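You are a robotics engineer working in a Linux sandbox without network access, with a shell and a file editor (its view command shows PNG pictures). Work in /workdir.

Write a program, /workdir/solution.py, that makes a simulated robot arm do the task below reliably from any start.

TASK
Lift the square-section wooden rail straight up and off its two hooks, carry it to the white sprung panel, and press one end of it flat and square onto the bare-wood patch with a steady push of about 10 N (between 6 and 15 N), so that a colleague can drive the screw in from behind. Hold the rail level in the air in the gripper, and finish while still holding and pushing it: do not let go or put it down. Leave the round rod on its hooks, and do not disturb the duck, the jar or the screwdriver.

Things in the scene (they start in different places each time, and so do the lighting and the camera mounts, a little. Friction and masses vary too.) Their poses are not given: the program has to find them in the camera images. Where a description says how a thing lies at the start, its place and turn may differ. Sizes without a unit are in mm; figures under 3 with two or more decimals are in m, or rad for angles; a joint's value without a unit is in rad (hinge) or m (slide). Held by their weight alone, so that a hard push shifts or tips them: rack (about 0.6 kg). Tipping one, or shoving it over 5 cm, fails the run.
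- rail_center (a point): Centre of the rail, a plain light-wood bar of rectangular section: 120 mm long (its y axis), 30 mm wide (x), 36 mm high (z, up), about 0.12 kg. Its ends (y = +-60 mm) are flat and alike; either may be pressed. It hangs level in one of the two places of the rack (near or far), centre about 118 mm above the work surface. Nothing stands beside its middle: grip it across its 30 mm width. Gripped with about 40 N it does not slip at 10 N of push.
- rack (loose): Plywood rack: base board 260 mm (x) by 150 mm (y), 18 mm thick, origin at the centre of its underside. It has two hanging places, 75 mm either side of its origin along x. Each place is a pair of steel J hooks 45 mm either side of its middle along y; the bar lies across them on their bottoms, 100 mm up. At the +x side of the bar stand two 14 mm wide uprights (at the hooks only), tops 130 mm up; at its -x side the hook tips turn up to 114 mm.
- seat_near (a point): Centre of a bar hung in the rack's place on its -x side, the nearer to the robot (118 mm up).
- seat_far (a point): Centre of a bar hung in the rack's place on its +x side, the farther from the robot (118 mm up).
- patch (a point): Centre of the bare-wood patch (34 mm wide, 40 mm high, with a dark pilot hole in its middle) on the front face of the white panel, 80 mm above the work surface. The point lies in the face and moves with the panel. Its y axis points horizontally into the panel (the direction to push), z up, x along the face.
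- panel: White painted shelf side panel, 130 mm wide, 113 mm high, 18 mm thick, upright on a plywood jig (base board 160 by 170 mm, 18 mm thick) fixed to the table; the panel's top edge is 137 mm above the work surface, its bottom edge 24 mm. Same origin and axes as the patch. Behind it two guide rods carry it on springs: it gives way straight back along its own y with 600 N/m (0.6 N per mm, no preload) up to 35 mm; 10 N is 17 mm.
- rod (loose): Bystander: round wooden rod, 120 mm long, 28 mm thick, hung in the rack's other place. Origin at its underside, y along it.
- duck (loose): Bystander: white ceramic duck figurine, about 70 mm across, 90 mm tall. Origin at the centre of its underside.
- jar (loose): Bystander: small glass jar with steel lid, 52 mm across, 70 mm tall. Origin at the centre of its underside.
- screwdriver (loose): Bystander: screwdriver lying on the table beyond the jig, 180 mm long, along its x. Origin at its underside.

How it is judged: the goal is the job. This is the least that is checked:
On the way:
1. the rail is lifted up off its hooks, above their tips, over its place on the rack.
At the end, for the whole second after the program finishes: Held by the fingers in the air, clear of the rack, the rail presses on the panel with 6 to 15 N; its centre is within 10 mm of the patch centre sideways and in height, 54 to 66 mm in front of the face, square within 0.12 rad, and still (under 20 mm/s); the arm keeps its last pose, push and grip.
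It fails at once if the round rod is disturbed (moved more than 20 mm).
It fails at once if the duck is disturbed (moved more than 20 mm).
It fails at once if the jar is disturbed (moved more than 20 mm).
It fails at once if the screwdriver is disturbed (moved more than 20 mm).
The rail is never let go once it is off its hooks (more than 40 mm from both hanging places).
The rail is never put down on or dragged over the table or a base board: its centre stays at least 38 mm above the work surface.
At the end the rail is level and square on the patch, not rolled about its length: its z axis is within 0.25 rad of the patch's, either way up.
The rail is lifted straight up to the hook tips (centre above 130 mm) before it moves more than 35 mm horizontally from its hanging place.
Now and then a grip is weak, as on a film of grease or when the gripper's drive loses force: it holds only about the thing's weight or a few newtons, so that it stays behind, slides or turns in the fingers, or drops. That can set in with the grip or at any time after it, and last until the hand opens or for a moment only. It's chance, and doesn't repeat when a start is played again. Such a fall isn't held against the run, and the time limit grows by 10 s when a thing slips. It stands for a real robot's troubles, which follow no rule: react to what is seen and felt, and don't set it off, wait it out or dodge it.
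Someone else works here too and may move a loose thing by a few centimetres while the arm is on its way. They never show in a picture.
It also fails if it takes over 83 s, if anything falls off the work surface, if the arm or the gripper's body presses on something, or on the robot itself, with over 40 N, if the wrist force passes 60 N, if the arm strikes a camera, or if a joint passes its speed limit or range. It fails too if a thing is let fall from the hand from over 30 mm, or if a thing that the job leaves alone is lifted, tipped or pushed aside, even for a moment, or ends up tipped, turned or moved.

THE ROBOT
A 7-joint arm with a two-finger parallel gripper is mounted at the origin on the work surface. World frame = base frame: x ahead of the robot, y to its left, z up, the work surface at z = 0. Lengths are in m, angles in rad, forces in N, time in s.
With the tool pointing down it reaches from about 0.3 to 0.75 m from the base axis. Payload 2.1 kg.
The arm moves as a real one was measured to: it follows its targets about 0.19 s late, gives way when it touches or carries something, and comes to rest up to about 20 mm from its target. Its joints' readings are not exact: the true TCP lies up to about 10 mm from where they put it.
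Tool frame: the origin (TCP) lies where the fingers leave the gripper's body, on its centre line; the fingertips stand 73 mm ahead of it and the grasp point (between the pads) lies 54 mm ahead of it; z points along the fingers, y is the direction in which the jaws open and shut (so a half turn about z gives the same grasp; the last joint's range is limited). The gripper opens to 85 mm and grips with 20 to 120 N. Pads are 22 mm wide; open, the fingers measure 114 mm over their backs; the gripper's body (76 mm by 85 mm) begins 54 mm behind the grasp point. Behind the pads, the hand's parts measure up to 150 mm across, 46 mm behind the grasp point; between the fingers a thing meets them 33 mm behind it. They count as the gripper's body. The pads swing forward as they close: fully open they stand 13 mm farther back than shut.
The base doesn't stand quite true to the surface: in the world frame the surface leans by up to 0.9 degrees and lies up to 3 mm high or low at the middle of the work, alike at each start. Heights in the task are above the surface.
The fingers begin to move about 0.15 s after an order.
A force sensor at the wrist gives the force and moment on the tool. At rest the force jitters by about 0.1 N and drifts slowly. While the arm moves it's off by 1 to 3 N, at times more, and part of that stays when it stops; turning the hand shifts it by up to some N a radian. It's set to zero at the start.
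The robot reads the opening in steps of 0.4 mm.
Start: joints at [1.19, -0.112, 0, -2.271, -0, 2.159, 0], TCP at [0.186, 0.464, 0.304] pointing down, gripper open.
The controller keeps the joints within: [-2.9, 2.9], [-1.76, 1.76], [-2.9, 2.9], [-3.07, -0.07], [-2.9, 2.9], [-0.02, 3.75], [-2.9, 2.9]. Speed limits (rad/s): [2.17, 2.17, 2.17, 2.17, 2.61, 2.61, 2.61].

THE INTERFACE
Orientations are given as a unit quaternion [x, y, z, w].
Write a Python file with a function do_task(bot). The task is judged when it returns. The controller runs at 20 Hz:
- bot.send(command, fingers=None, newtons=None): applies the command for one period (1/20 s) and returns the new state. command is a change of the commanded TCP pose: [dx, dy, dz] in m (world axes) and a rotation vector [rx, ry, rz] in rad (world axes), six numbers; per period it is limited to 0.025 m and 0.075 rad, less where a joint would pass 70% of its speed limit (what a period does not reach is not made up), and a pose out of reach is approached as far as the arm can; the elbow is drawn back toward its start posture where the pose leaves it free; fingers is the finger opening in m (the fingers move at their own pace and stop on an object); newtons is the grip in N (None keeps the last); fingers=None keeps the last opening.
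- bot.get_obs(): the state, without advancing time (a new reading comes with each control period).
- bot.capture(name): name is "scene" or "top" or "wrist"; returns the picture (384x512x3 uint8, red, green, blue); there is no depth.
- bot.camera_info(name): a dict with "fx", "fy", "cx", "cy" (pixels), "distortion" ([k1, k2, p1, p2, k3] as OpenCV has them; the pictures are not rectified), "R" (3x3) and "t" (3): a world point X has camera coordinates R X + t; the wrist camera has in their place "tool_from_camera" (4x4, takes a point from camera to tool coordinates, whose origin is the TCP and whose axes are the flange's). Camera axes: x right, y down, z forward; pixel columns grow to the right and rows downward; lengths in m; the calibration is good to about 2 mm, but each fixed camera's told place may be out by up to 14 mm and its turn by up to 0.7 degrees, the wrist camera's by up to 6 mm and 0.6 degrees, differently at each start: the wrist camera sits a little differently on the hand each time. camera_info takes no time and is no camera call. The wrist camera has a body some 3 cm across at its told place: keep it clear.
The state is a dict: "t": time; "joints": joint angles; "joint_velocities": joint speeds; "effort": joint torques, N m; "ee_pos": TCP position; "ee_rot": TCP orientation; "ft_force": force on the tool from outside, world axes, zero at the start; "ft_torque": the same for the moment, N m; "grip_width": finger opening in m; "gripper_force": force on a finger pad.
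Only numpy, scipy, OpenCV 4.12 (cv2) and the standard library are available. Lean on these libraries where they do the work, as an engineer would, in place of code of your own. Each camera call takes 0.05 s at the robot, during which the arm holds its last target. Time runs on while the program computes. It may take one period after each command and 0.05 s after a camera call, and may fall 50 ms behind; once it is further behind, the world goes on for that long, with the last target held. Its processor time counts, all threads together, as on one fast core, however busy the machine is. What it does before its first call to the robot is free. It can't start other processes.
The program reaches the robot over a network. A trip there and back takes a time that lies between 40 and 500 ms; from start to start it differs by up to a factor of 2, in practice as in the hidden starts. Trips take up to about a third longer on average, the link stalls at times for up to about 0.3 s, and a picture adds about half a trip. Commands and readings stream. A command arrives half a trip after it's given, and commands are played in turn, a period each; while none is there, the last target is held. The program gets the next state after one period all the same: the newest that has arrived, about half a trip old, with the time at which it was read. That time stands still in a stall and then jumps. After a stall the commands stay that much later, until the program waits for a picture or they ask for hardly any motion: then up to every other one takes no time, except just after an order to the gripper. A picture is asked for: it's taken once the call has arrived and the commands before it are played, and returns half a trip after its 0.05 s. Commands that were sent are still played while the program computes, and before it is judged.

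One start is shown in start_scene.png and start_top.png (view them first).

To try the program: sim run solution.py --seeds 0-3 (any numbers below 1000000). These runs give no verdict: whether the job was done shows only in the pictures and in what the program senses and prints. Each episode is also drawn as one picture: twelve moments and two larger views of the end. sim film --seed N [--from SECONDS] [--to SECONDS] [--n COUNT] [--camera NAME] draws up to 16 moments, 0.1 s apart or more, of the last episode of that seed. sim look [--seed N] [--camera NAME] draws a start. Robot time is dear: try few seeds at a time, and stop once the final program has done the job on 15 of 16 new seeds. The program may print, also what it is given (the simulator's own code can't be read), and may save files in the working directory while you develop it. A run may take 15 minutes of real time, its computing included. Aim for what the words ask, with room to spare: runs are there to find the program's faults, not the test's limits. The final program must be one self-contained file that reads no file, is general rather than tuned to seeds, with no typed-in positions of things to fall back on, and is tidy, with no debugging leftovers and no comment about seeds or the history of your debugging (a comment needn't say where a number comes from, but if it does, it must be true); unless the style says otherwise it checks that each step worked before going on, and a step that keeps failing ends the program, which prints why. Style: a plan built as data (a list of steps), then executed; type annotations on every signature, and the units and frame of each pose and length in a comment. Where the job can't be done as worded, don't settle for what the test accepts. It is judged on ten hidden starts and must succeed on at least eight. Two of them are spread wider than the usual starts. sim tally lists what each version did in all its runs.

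View /workdir/start_scene.png

View /workdir/start_top.png

```bash
cd /workdir; ls -la; sim --help; sim run --help; sim look --help; sim film --help; nproc; python3 -V
```

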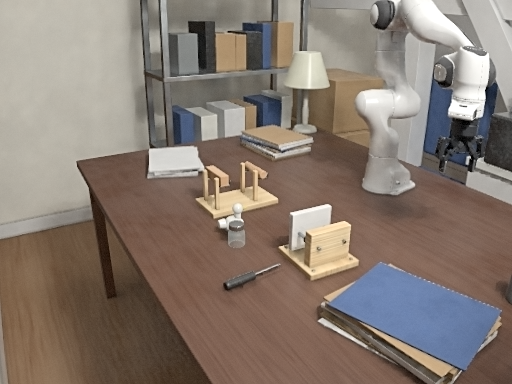

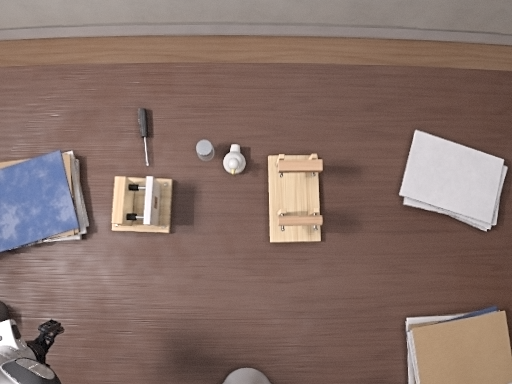

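```text
total 516
drwxr-xr-x  3 agent agent   4096 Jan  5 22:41 .
drwxr-xr-x 23 root  root    4096 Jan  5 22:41 ..
drwxr-xr-x  2 agent agent   4096 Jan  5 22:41 pics
-rw-r--r--  1 agent agent 268094 Jan  1  1970 start_scene.png
-rw-r--r--  1 agent agent 245098 Jan  1  1970 start_top.png
usage: sim [-h] {run,look,film,tally} ...

positional arguments:
  {run,look,film,tally}

options:
  -h, --help            show this help message and exit
usage: sim run [-h] [--seeds SEEDS] [--film] program

positional arguments:
  program

options:
  -h, --help     show this help message and exit
  --seeds SEEDS
  --film
usage: sim look [-h] [--seed SEED] [--camera CAMERA]

options:
  -h, --help       show this help message and exit
  --seed SEED
  --camera CAMERA
usage: sim film [-h] [--seed SEED] [--from START] [--to STOP] [--n N]
                [--camera CAMERA]

options:
  -h, --help       show this help message and exit
  --seed SEED
  --from START
  --to STOP
  --n N
  --camera CAMERA
4
Python 3.13.15
```

```bash
cd /workdir; ls -la pics; sim tally; mkdir -p d; cat > probe.py <<'E'
import numpy as np, cv2, pickle, time
def do_task(bot):
    o=bot.get_obs(); print(o)
    D={'obs':o}
    for n in ('scene','top','wrist'):
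        D[n+'_info']=bot.camera_info(n); print(n,D[n+'_info'])
        D[n]=bot.capture(n); print(bot.get_obs()['t'])
    pickle.dump(D,open('d/p_%d.pkl'%(time.time()*1000),'wb'))
E
time sim run probe.py --seeds 0; for s in 1 2 3 4 5 6 7 8; do sim look --seed $s --camera top; done; ls pics d
```

```text
total 8
drwxr-xr-x 2 agent agent 4096 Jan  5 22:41 .
drwxr-xr-x 3 agent agent 4096 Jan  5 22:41 ..
no runs yet
seed 0: ran (2.73 s)
  peaks (forces smoothed over 0.04 s; joint_speed as a share of its limit): {'wrist_N': 0.04, 'joint_speed': 0.0}
  printed:
    {'t': 0.0, 'joints': array([ 1.18998557e+00, -1.08812095e-01,  2.77834102e-05, -2.27016988e+00,
           -2.20102361e-07,  2.15918565e+00,  2.77276961e-05]), 'joint_velocities': array([-0.00192438, -0.00061242, -0.00148269, -0.00012095,  0.00106891,
            0.0027112 ,  0.00031767]), 'effort': array([ 2.47236178e-02, -2.63010601e+01, -4.40110295e-02,  2.26488594e+01,
            5.79362652e-01,  2.50734239e+00, -3.61008610e-02]), 'ee_pos': array([0.18587713, 0.46431981, 0.30280482]), 'ee_rot': array([ 8.28152050e-01,  5.60502455e-01, -8.98517611e-04,  6.10095039e-04]), 'ft_force': array([0., 0., 0.]), 'ft_torque': array([-0.00163119, -0.00105512, -0.00245358]), 'gripper_force': 0.0, 'grip_width': 0.085278}
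    scene {'fx': 449.68922234803836, 'fy': 449.68922234803836, 'cx': 251.49155281817113, 'cy': 190.77441864505928, 'distortion': array([-0.16664344,  0.        ,  0.        ,  0.        ,  0.        ]), 'R': array([[-0.86385579,  0.50363954,  0.01001913],
           [ 0.19172097,  0.34710742, -0.91801934],
           [-0.46582855, -0.79111545, -0.39640901]]), 't': array([ 0.48166122, -0.03054091,  1.7823955 ])}
    0.325
    top {'fx': 413.2317537538588, 'fy': 413.2317537538588, 'cx': 253.4752432256112, 'cy': 194.79116845666488, 'distortion': array([-0.10527258,  0.        ,  0.        ,  0.        ,  0.        ]), 'R': array([[-0.01298879, -0.99984202,  0.01213359],
           [-0.98789977,  0.01095621, -0.15470621],
           [ 0.15454883, -0.01399622, -0.98788601]]), 't': array([-0.01147284,  0.59191501,  1.1451121 ])}
    0.8333
    wrist {'fx': 378.17177027315114, 'fy': 378.17177027315114, 'cx': 258.06209586769046, 'cy': 191.10039581715426, 'distortion': array([-0.05954618,  0.        ,  0.        ,  0.        ,  0.        ]), 'tool_from_camera': array([[ 1.67887003e-04,  9.52002389e-01,  3.06090546e-01,
            -7.82297567e-02],
           [-9.99999965e-01,  2.22269575e-04, -1.42814504e-04,
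            -1.22983843e-02],
           [-2.03994365e-04, -3.06090511e-01,  9.52002394e-01,
            -6.93567515e-02],
           [ 0.00000000e+00,  0.00000000e+00,  0.00000000e+00,
             1.00000000e+00]])}
    1.2667
1 run
picture: /workdir/pics/look_1.png
picture: /workdir/pics/look_2.png
picture: /workdir/pics/look_3.png
picture: /workdir/pics/look_4.png
picture: /workdir/pics/look_5.png
picture: /workdir/pics/look_6.png
picture: /workdir/pics/look_7.png
picture: /workdir/pics/look_8.png
d:
p_1799213792754.pkl

pics:
look_1.png
look_2.png
look_3.png
look_4.png
look_5.png
look_6.png
look_7.png
look_8.png

real	0m4.711s
user	0m0.027s
sys	0m0.006s
```

```bash
cd /workdir; for s in 9 10 11 12; do sim look --seed $s --camera top; done >/dev/null; python3 -c "
import cv2,numpy as np,pickle,glob
I=[cv2.imread(f'pics/look_{i}.png') for i in range(1,13)];print(I[0].shape)
I=[cv2.resize(i,(512,384)) for i in I]
cv2.imwrite('m.png',np.vstack([np.hstack(I[k:k+3]) for k in range(0,12,3)]))
D=pickle.load(open(glob.glob('d/p_*')[0],'rb'));cv2.imwrite('w.png',np.hstack([D[n][...,::-1] for n in ('wrist','top','scene')]))
"
```

View /workdir/m.png

View /workdir/w.png

```text
(384, 512, 3)
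```

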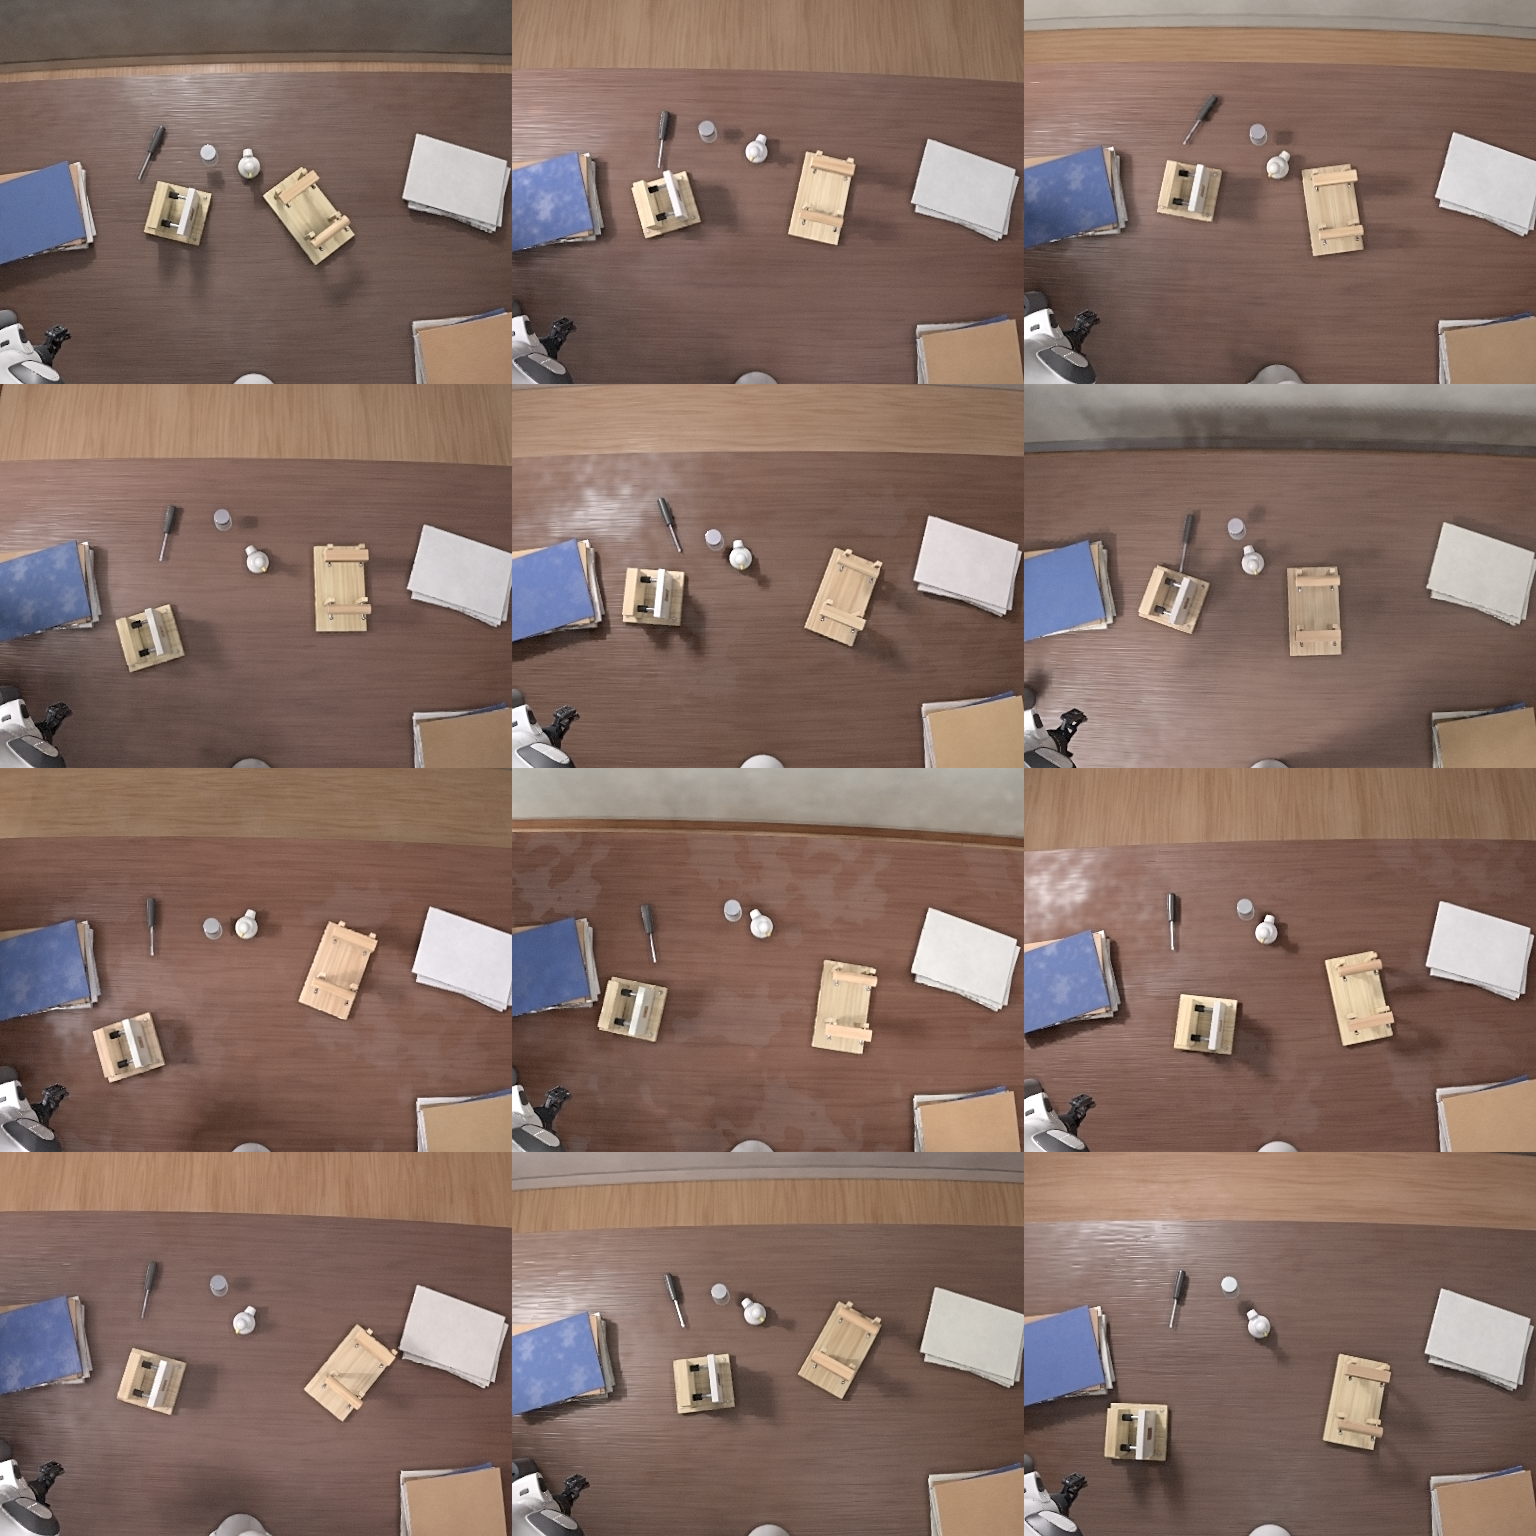

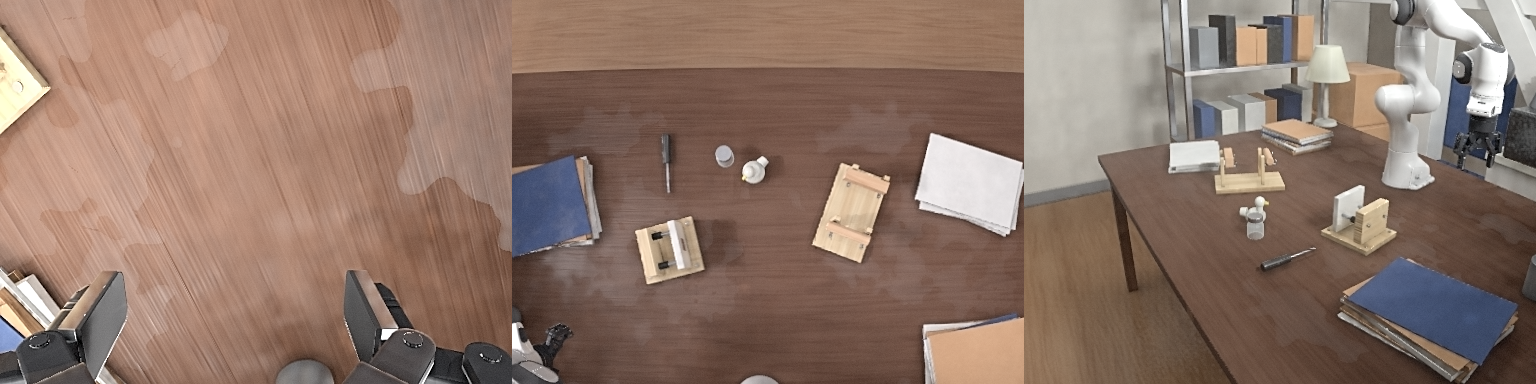

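```bash
cd /workdir; for s in $(seq 13 36); do sim look --seed $s --camera top; done >/dev/null; cat > t1.py <<'E'
import cv2,numpy as np
I=[cv2.imread(f'pics/look_{i}.png') for i in range(13,37)]
C=[i[80:340,50:450] for i in I]
cv2.imwrite('m.png',np.vstack([np.hstack(C[k:k+4]) for k in range(0,24,4)]))
O=[]
for s in (1,6,7,9):
    i=cv2.imread(f'pics/look_{s}.png'); l=cv2.cvtColor(i,cv2.COLOR_BGR2LAB).astype(float)
    f=i.astype(float)
    O.append(np.hstack([l[...,0],(l[...,2]-128)*8,(f[...,1]-f[...,0])*5]).clip(0,255))
cv2.imwrite('w.png',np.vstack(O))
E
python3 t1.py
```

View /workdir/m.png

View /workdir/w.png

```text
[ WARN:0@0.362] global loadsave.cpp:1063 imwrite_ Unsupported depth image for selected encoder is fallbacked to CV_8U.
```

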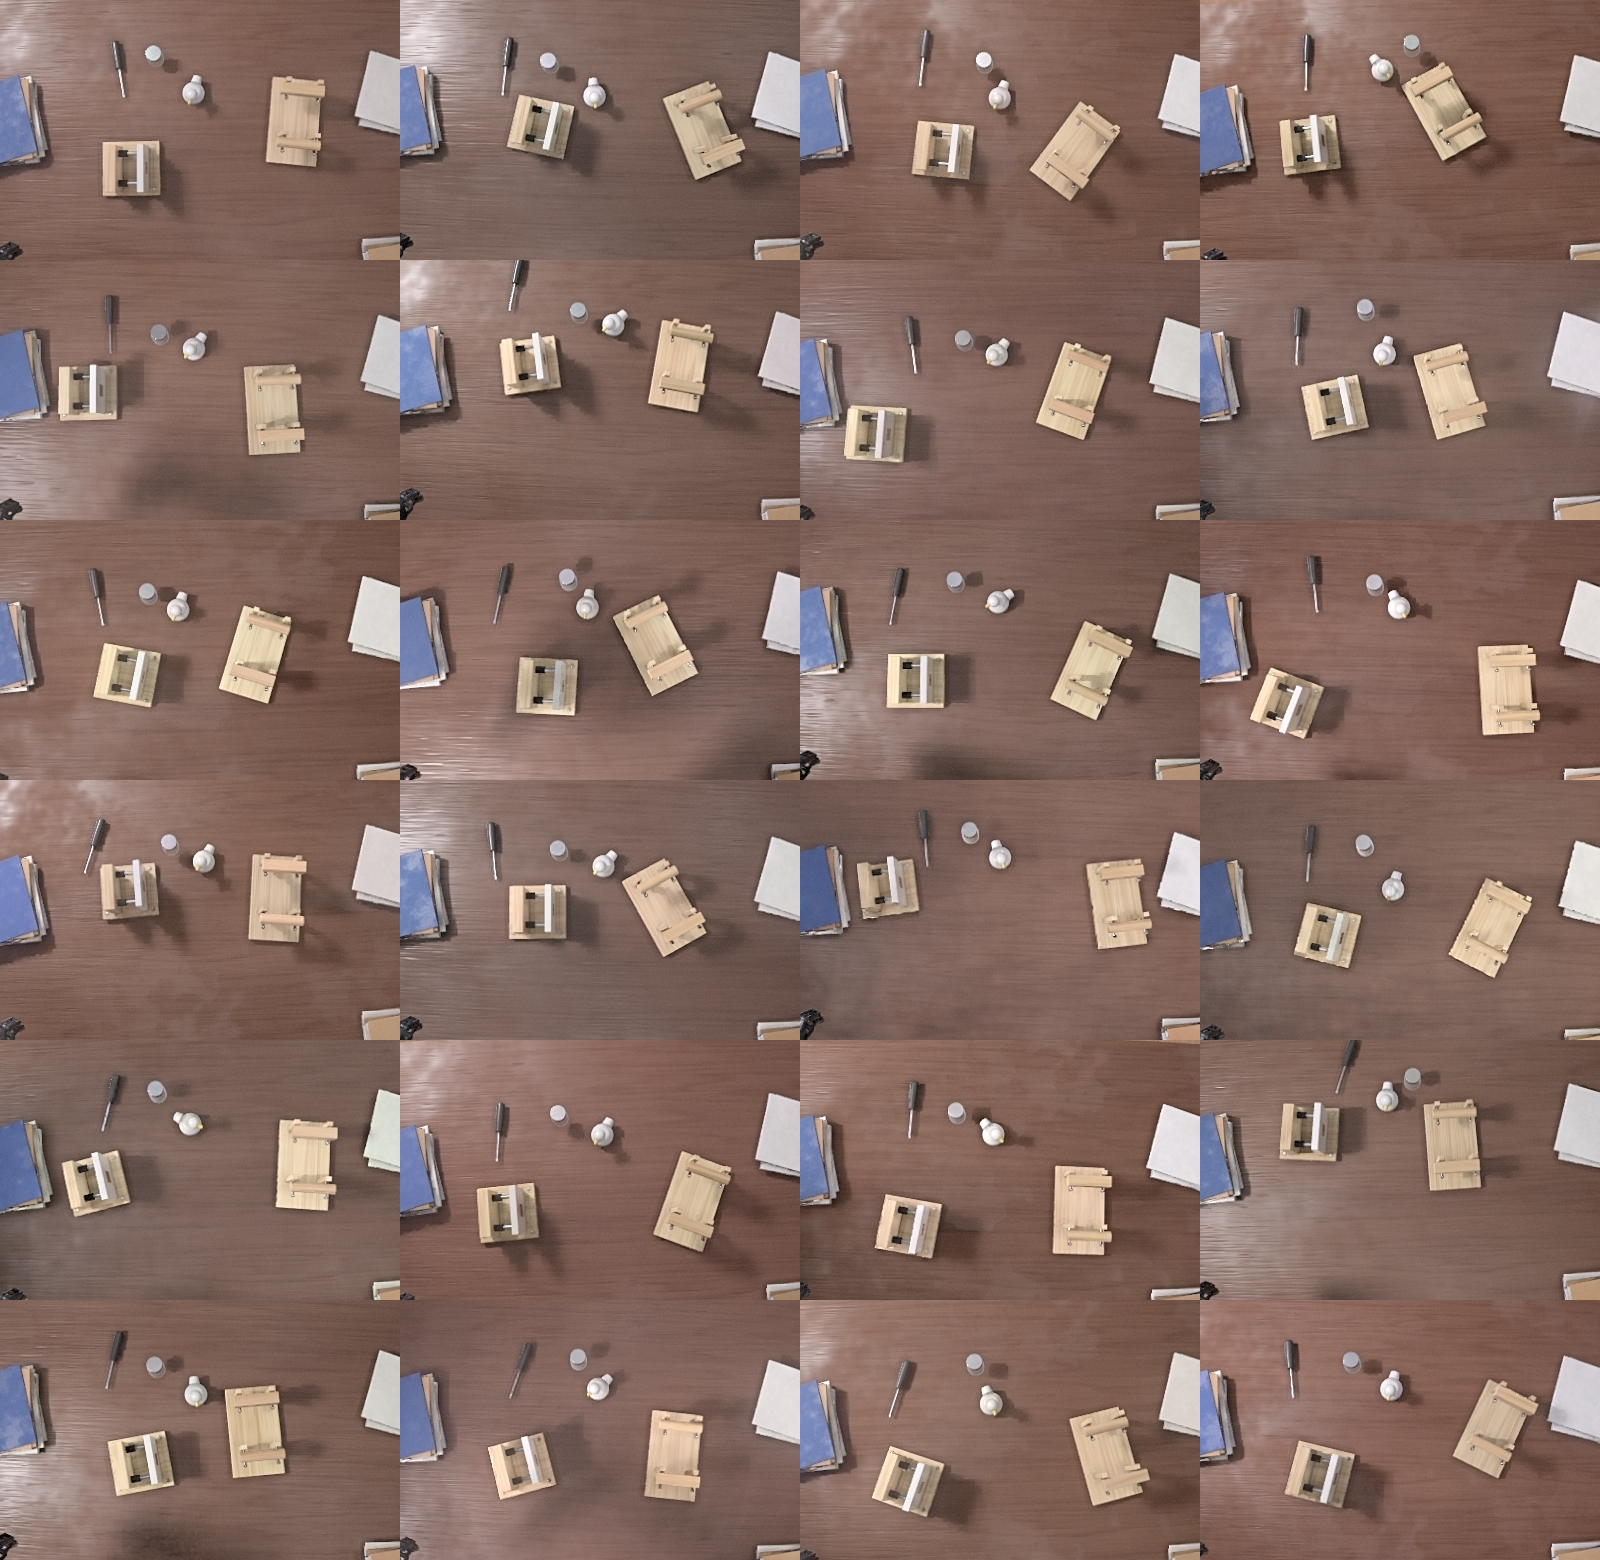

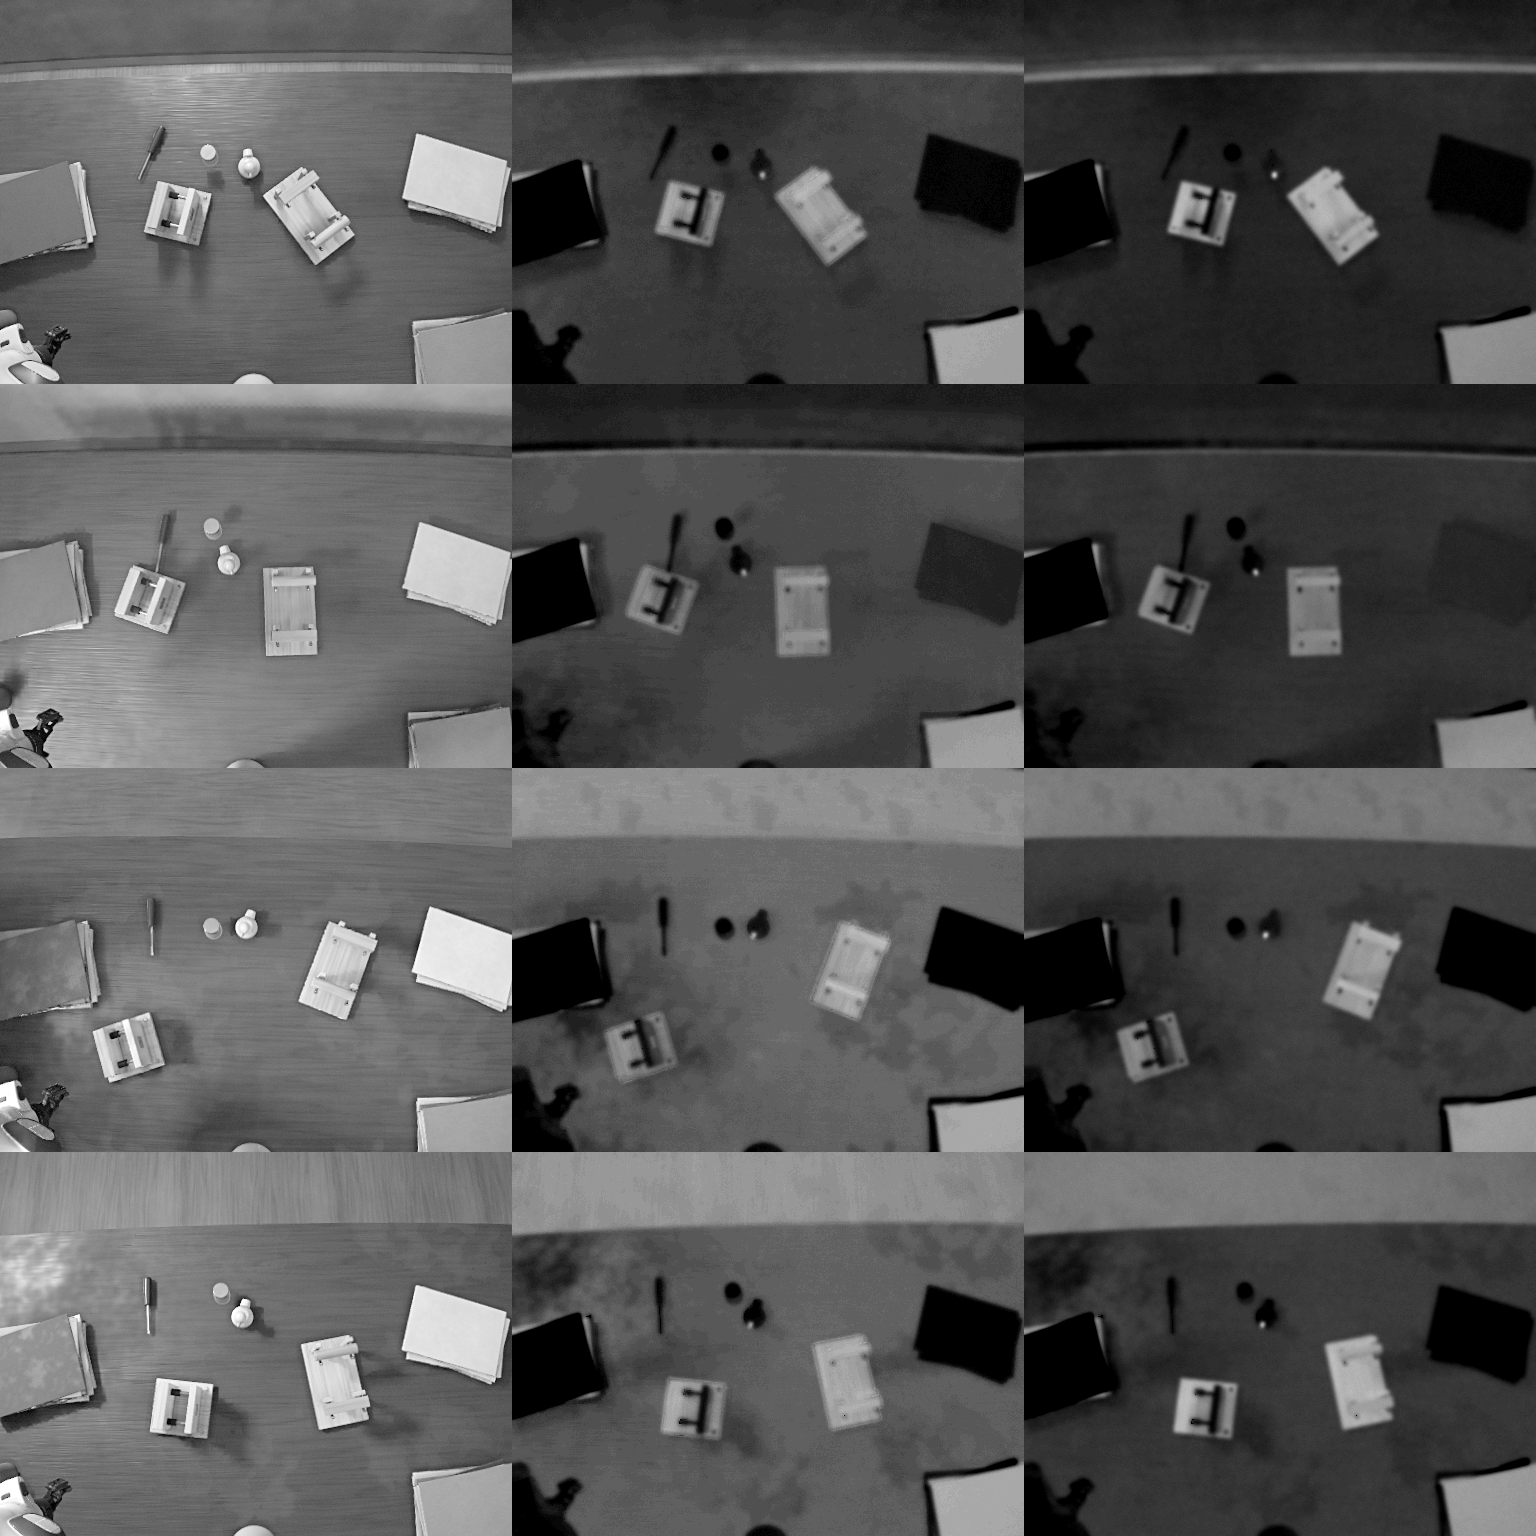

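```bash
cd /workdir; cat > probe.py <<'E'
import numpy as np, cv2, pickle, time
from scipy.spatial.transform import Rotation as Ro
def coarse(img,info):
    s=0.003; xs=np.arange(0.2,0.9,s); ys=np.arange(-0.6,0.6,s)
    X,Y=np.meshgrid(xs,ys); P=np.stack([X,Y,0*X+0.018],-1)@info['R'].T+info['t']
    n=P[...,:2]/P[...,2:]; n*=1+info['distortion'][0]*(n**2).sum(-1,keepdims=True)
    uv=(n*[info['fx'],info['fy']]+[info['cx'],info['cy']]).astype(np.float32)
    f=cv2.remap(img,uv,None,cv2.INTER_LINEAR).astype(np.float32); w=f[...,1]-f[...,2]
    lo,hi=np.percentile(w,[50,97]); m=(w>lo+0.45*(hi-lo)).astype(np.uint8)
    m=cv2.morphologyEx(m,cv2.MORPH_CLOSE,np.ones((5,5)))
    out=[]
    for c in cv2.findContours(m,cv2.RETR_EXTERNAL,cv2.CHAIN_APPROX_SIMPLE)[0]:
        (x,y),(a,b),t=cv2.minAreaRect(c)
        if t>45: t-=90;a,b=b,a
        if min(a,b)*s>0.1: out.append((xs[0]+x*s,ys[0]+y*s,np.radians(t),a*s,b*s))
    return [min(out,key=lambda o:abs(o[3]-a)+abs(o[4]-b)) for a,b in ((.26,.15),(.16,.17))]
def down(yaw,tilt=0): return Ro.from_euler('z',yaw+np.pi/2)*Ro.from_euler('x',np.pi)*Ro.from_euler('y',tilt)
def do_task(bot):
    o=bot.get_obs(); D={'log':[],'shots':[]}
    for n in ('top','wrist','scene'): D[n+'_info']=bot.camera_info(n)
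    D['top']=bot.capture('top'); rack,jig=coarse(D['top'],D['top_info']); print(rack,jig); D['rack']=rack;D['jig']=jig
    c=[o['ee_pos'].copy(),Ro.from_quat(o['ee_rot'])]
    def send(d,**k):
        o=bot.send(d,**k); c[0]=c[0]+d[:3]; c[1]=Ro.from_rotvec(d[3:])*c[1]; D['log'].append((c[0],c[1].as_quat(),o)); return o
    def wait(n,**k):
        for _ in range(n): o=send(np.zeros(6),**k)
        return o
    def go(p,R,v=0.25,w=14):
        d=np.r_[p-c[0],(R*c[1].inv()).as_rotvec()]
        n=int(max(np.linalg.norm(d[:3])/v,np.linalg.norm(d[3:])/0.7,0.3)*20)+1
        for k in np.diff(0.5-0.5*np.cos(np.linspace(0,np.pi,n+1))): send(d*k)
        return wait(w)
    def fine(p,R,v=0.25):
        o=go(p,R,v)
        for i in range(3):
            e=p-o['ee_pos']; er=R*Ro.from_quat(o['ee_rot']).inv(); print(' err',(e*1e3).round(1),er.as_rotvec().round(3))
            o=go(c[0]+e,er*c[1])
        print(' err',((p-o['ee_pos'])*1e3).round(1))
    def shot(n):
        im=bot.capture('wrist'); o=bot.get_obs(); D['shots'].append((n,im,o)); print(n,o['t'],((o['ee_pos']-c[0])*1e3).round(1),(Ro.from_quat(o['ee_rot'])*c[1].inv()).as_rotvec().round(3),o['ft_force'].round(1),o['joints'].round(2))
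    def at(f,x,y,z): return np.r_[f[:2],0]+Ro.from_euler('z',f[2]).apply([x,y,z])
    go(at(jig,0,0,.28),down(jig[2]));shot('jig0')
    go(at(jig,0,-.16,.24),down(jig[2],.4));shot('jig1')
    fine(at(jig,0,-.08,.24),down(jig[2]));shot('jig2')
    go(at(rack,0,0,.32),down(rack[2]));shot('rack0')
    fine(at(rack,-.075,0,.25),down(rack[2]));shot('rack1')
    fine(at(rack,.075,0,.25),down(rack[2]));shot('rack2')
    pickle.dump(D,open('d/q_%d.pkl'%(time.time()*1000),'wb'))
E
sim run probe.py --seeds 2-4; cat > t2.py <<'E'
import cv2,numpy as np,pickle,glob
Ds=[pickle.load(open(f,'rb')) for f in sorted(glob.glob('d/q_*'))]
for k,n in ((0,'m'),(3,'w')): cv2.imwrite(n+'.png',np.vstack([np.hstack([s[1][...,::-1] for s in D['shots'][k:k+3]]) for D in Ds]))
E
python3 t2.py
```

View /workdir/m.png

View /workdir/w.png

```text
seed 2: ran (25.21 s)
  peaks (forces smoothed over 0.04 s; joint_speed as a share of its limit): {'wrist_N': 2.9, 'joint_speed': 0.63}
  printed:
    (np.float64(0.6023885498046875), np.float64(-0.18847380065917968), np.float64(-0.23109061042750023), 0.277080322265625, 0.1613009490966797) (np.float64(0.5734999542236328), np.float64(0.28800000000000003), np.float64(0.32175053946722293), 0.17550638580322267, 0.17360902404785156)
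    jig0 3.5583 [-2.9 -0.1 -4.9] [ 0.009 -0.006 -0.012] [ 0.2 -0.3 -0. ] [ 0.64  0.32 -0.19 -1.79  0.08  2.11 -1.46]
    jig1 5.6333 [-3.5 -1.  -4.6] [ 0.002 -0.001 -0.002] [-0.2 -0.1  0.1] [ 0.17  0.41 -0.06 -1.77  0.47  2.04 -2.02]
     err [  0.5 -13.9   6.1] [-0.012 -0.033 -0.019]
     err [-4.3 11.1 -0.7] [0.004 0.001 0.004]
     err [0.2 1.7 0.5] [0.001 0.    0.002]
     err [0.7 0.3 0.4]
    jig2 10.7417 [ 2.8  1.1 -6.2] [0.004 0.031 0.014] [-0.   0.1 -0.1] [ 0.37  0.35 -0.03 -1.84  0.01  2.19 -1.56]
    rack0 13.6917 [-3.   0.5 -4.6] [-0.002 -0.008 -0.004] [-0.  -0.1  0.1] [-0.13  0.25 -0.19 -1.78  0.05  2.04 -1.67]
     err [-6.4  2.4 12. ] [-0.018 -0.035  0.01 ]
     err [ 1.3 -1.5 -6.6] [-0.004  0.007 -0.006]
     err [ 5.9 -1.5 -4.6] [-0.001  0.007 -0.01 ]
     err [ 5.4 -1.7 -0.4]
    rack1 18.6667 [-6.1  2.1 -1.4] [0.024 0.019 0.014] [0.1 0.2 0.2] [-0.26  0.1  -0.06 -2.16  0.01  2.27 -1.67]
     err [25.1 -5.5 -2.7] [ 0.013  0.012 -0.02 ]
     err [-10.1   3.7   4.2] [ 0.002 -0.008 -0.003]
     err [-15.5   5.3   6. ] [-0.002 -0.006  0.002]
     err [ 2.4 -1.1 -3.2]
    rack2 23.6833 [-3.8 -1.8 -5.6] [-0.003  0.025  0.02 ] [ 0.1 -0.1  0.2] [-0.29  0.56 -0.01 -1.47  0.01  2.   -1.64]
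seed 3: ran (24.78 s)
  peaks (forces smoothed over 0.04 s; joint_speed as a share of its limit): {'wrist_N': 3.41, 'joint_speed': 0.63}
  printed:
    (np.float64(0.5343612747192383), np.float64(-0.1685982971191406), np.float64(0.15264933104808834), 0.263895263671875, 0.1694677505493164) (np.float64(0.5791216583251954), np.float64(0.2726029357910157), np.float64(-0.15037139620968906), 0.16448628616333008, 0.1721263847351074)
    jig0 3.4083 [-2.4  0.2 -4.7] [ 0.01  -0.009 -0.01 ] [-0.1 -0.3 -0.2] [ 0.63  0.32 -0.2  -1.8   0.08  2.12 -1.02]
    jig1 5.4333 [ 3.  -0.2 -5.2] [-0.001  0.027  0.01 ] [-0.1  0.  -0.2] [ 0.24  0.16 -0.13 -2.15  0.57  2.31 -1.7 ]
     err [ 5.7 -4.6  3.9] [-0.023  0.007 -0.016]
     err [-1.5  4.8 -1.5] [0.002 0.001 0.   ]
     err [-0.1 -0.3  0.8] [ 0.002 -0.003  0.   ]
     err [-0.5  0.4  0.6]
    jig2 10.4083 [-3.6 -0.3 -3.8] [ 0.017 -0.002  0.015] [-0.1 -0.  -0.2] [ 0.37  0.25 -0.04 -1.98  0.01  2.23 -1.1 ]
    rack0 13.2167 [-1.1 -0.2 -6.7] [-0.005 -0.003 -0.011] [-0.3 -0.1 -0.1] [-0.11  0.05 -0.19 -2.05  0.01  2.11 -2.02]
     err [-2.2  1.7  7.8] [-0.02  -0.034  0.018]
     err [-1.5 -1.9 -2.8] [-0.003  0.002  0.002]
     err [ 2.  -0.5 -1.4] [-0.     0.004 -0.001]
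     err [ 1.9 -0.8 -1.3]
    rack1 18.175 [-0.2  1.4 -2.2] [ 0.021  0.025 -0.017] [ 0.   0.2 -0.1] [-0.31 -0.06 -0.06 -2.36 -0.01  2.3  -2.09]
     err [ 5.3 -0.1  7.4] [ 0.003  0.007 -0.021]
     err [-1.5  1.8 -3.5] [ 0.001 -0.001 -0.002]
     err [-1.1  1.6 -0.9] [-0.    -0.005  0.001]
     err [-1.4  0.4 -0.9]
    rack2 23.3333 [-1.3 -3.6 -2.1] [-0.003  0.004  0.021] [ 0.1  0.  -0.1] [-0.26  0.32  0.01 -1.84 -0.    2.16 -1.97]
seed 4: ran (25.73 s)
  peaks (forces smoothed over 0.04 s; joint_speed as a share of its limit): {'wrist_N': 3.09, 'joint_speed': 0.67}
  printed:
    (np.float64(0.5660000000000001), np.float64(-0.25949999999999995), np.float64(0.0), 0.264, 0.171) (np.float64(0.4105244598388672), np.float64(0.3120240783691407), np.float64(0.3120421521609072), 0.16090015411376954, 0.17139965057373047)
    jig0 3.0417 [-7.  -4.3 -1.6] [-0.01   0.015 -0.013] [ 0.1  0.1 -0.1] [ 0.88 -0.05 -0.23 -2.27 -0.01  2.2  -1.21]
    jig1 5.225 [ 0.2 -1.7 -0.6] [-0.012 -0.003 -0.003] [ 0.4  0.  -0.2] [ 0.56 -0.03 -0.34 -2.37  0.49  2.24 -1.98]
     err [ 8.9 -5.3  4.2] [-0.007 -0.032 -0.017]
     err [-3.9  7.4  1.3] [ 0.003 -0.002  0.002]
     err [-0.7 -0.4  0.6] [ 0.003  0.002 -0.   ]
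     err [-0.9 -0.1  0.5]
    jig2 10.475 [-3.5 -1.6 -6.6] [-0.003  0.03   0.013] [ 0.1 -0.2  0. ] [ 0.54 -0.03 -0.04 -2.36 -0.01  2.33 -1.38]
    rack0 14.0 [-2.4  1.2 -5.5] [ 0.003 -0.007 -0.007] [0.  0.1 0.1] [-0.18  0.23 -0.27 -1.82  0.08  2.04 -2.04]
     err [-4.7  7.1 12. ] [-0.019 -0.036  0.023]
     err [-1.3 -4.8 -4.6] [-0.006  0.005 -0.007]
     err [ 5.6 -2.6 -5.3] [-0.     0.009 -0.007]
     err [ 5.5 -2.9 -2.1]
    rack1 18.925 [-5.1  3.2 -1.2] [0.026 0.018 0.003] [ 0.1 -0.1  0.1] [-0.41  0.1  -0.08 -2.17  0.01  2.27 -2.08]
     err [ 6.5 -2.4  7.2] [-0.003  0.008 -0.019]
     err [-1.1  0.5 -3.1] [-0.006  0.001 -0.002]
     err [-2.9  1.2 -1. ] [-0.007 -0.002  0.004]
     err [-2.6  1.8 -0.5]
    rack2 24.225 [-0.  -1.2 -2.6] [ 0.019 -0.004  0.014] [-0.1 -0.1  0.2] [-0.38  0.52 -0.01 -1.53  0.01  2.05 -1.96]
seed 2 drawn, picture: /workdir/pics/film_4_2.png
seed 3 drawn, picture: /workdir/pics/film_4_3.png
seed 4 drawn, picture: /workdir/pics/film_4_4.png
3 run
```

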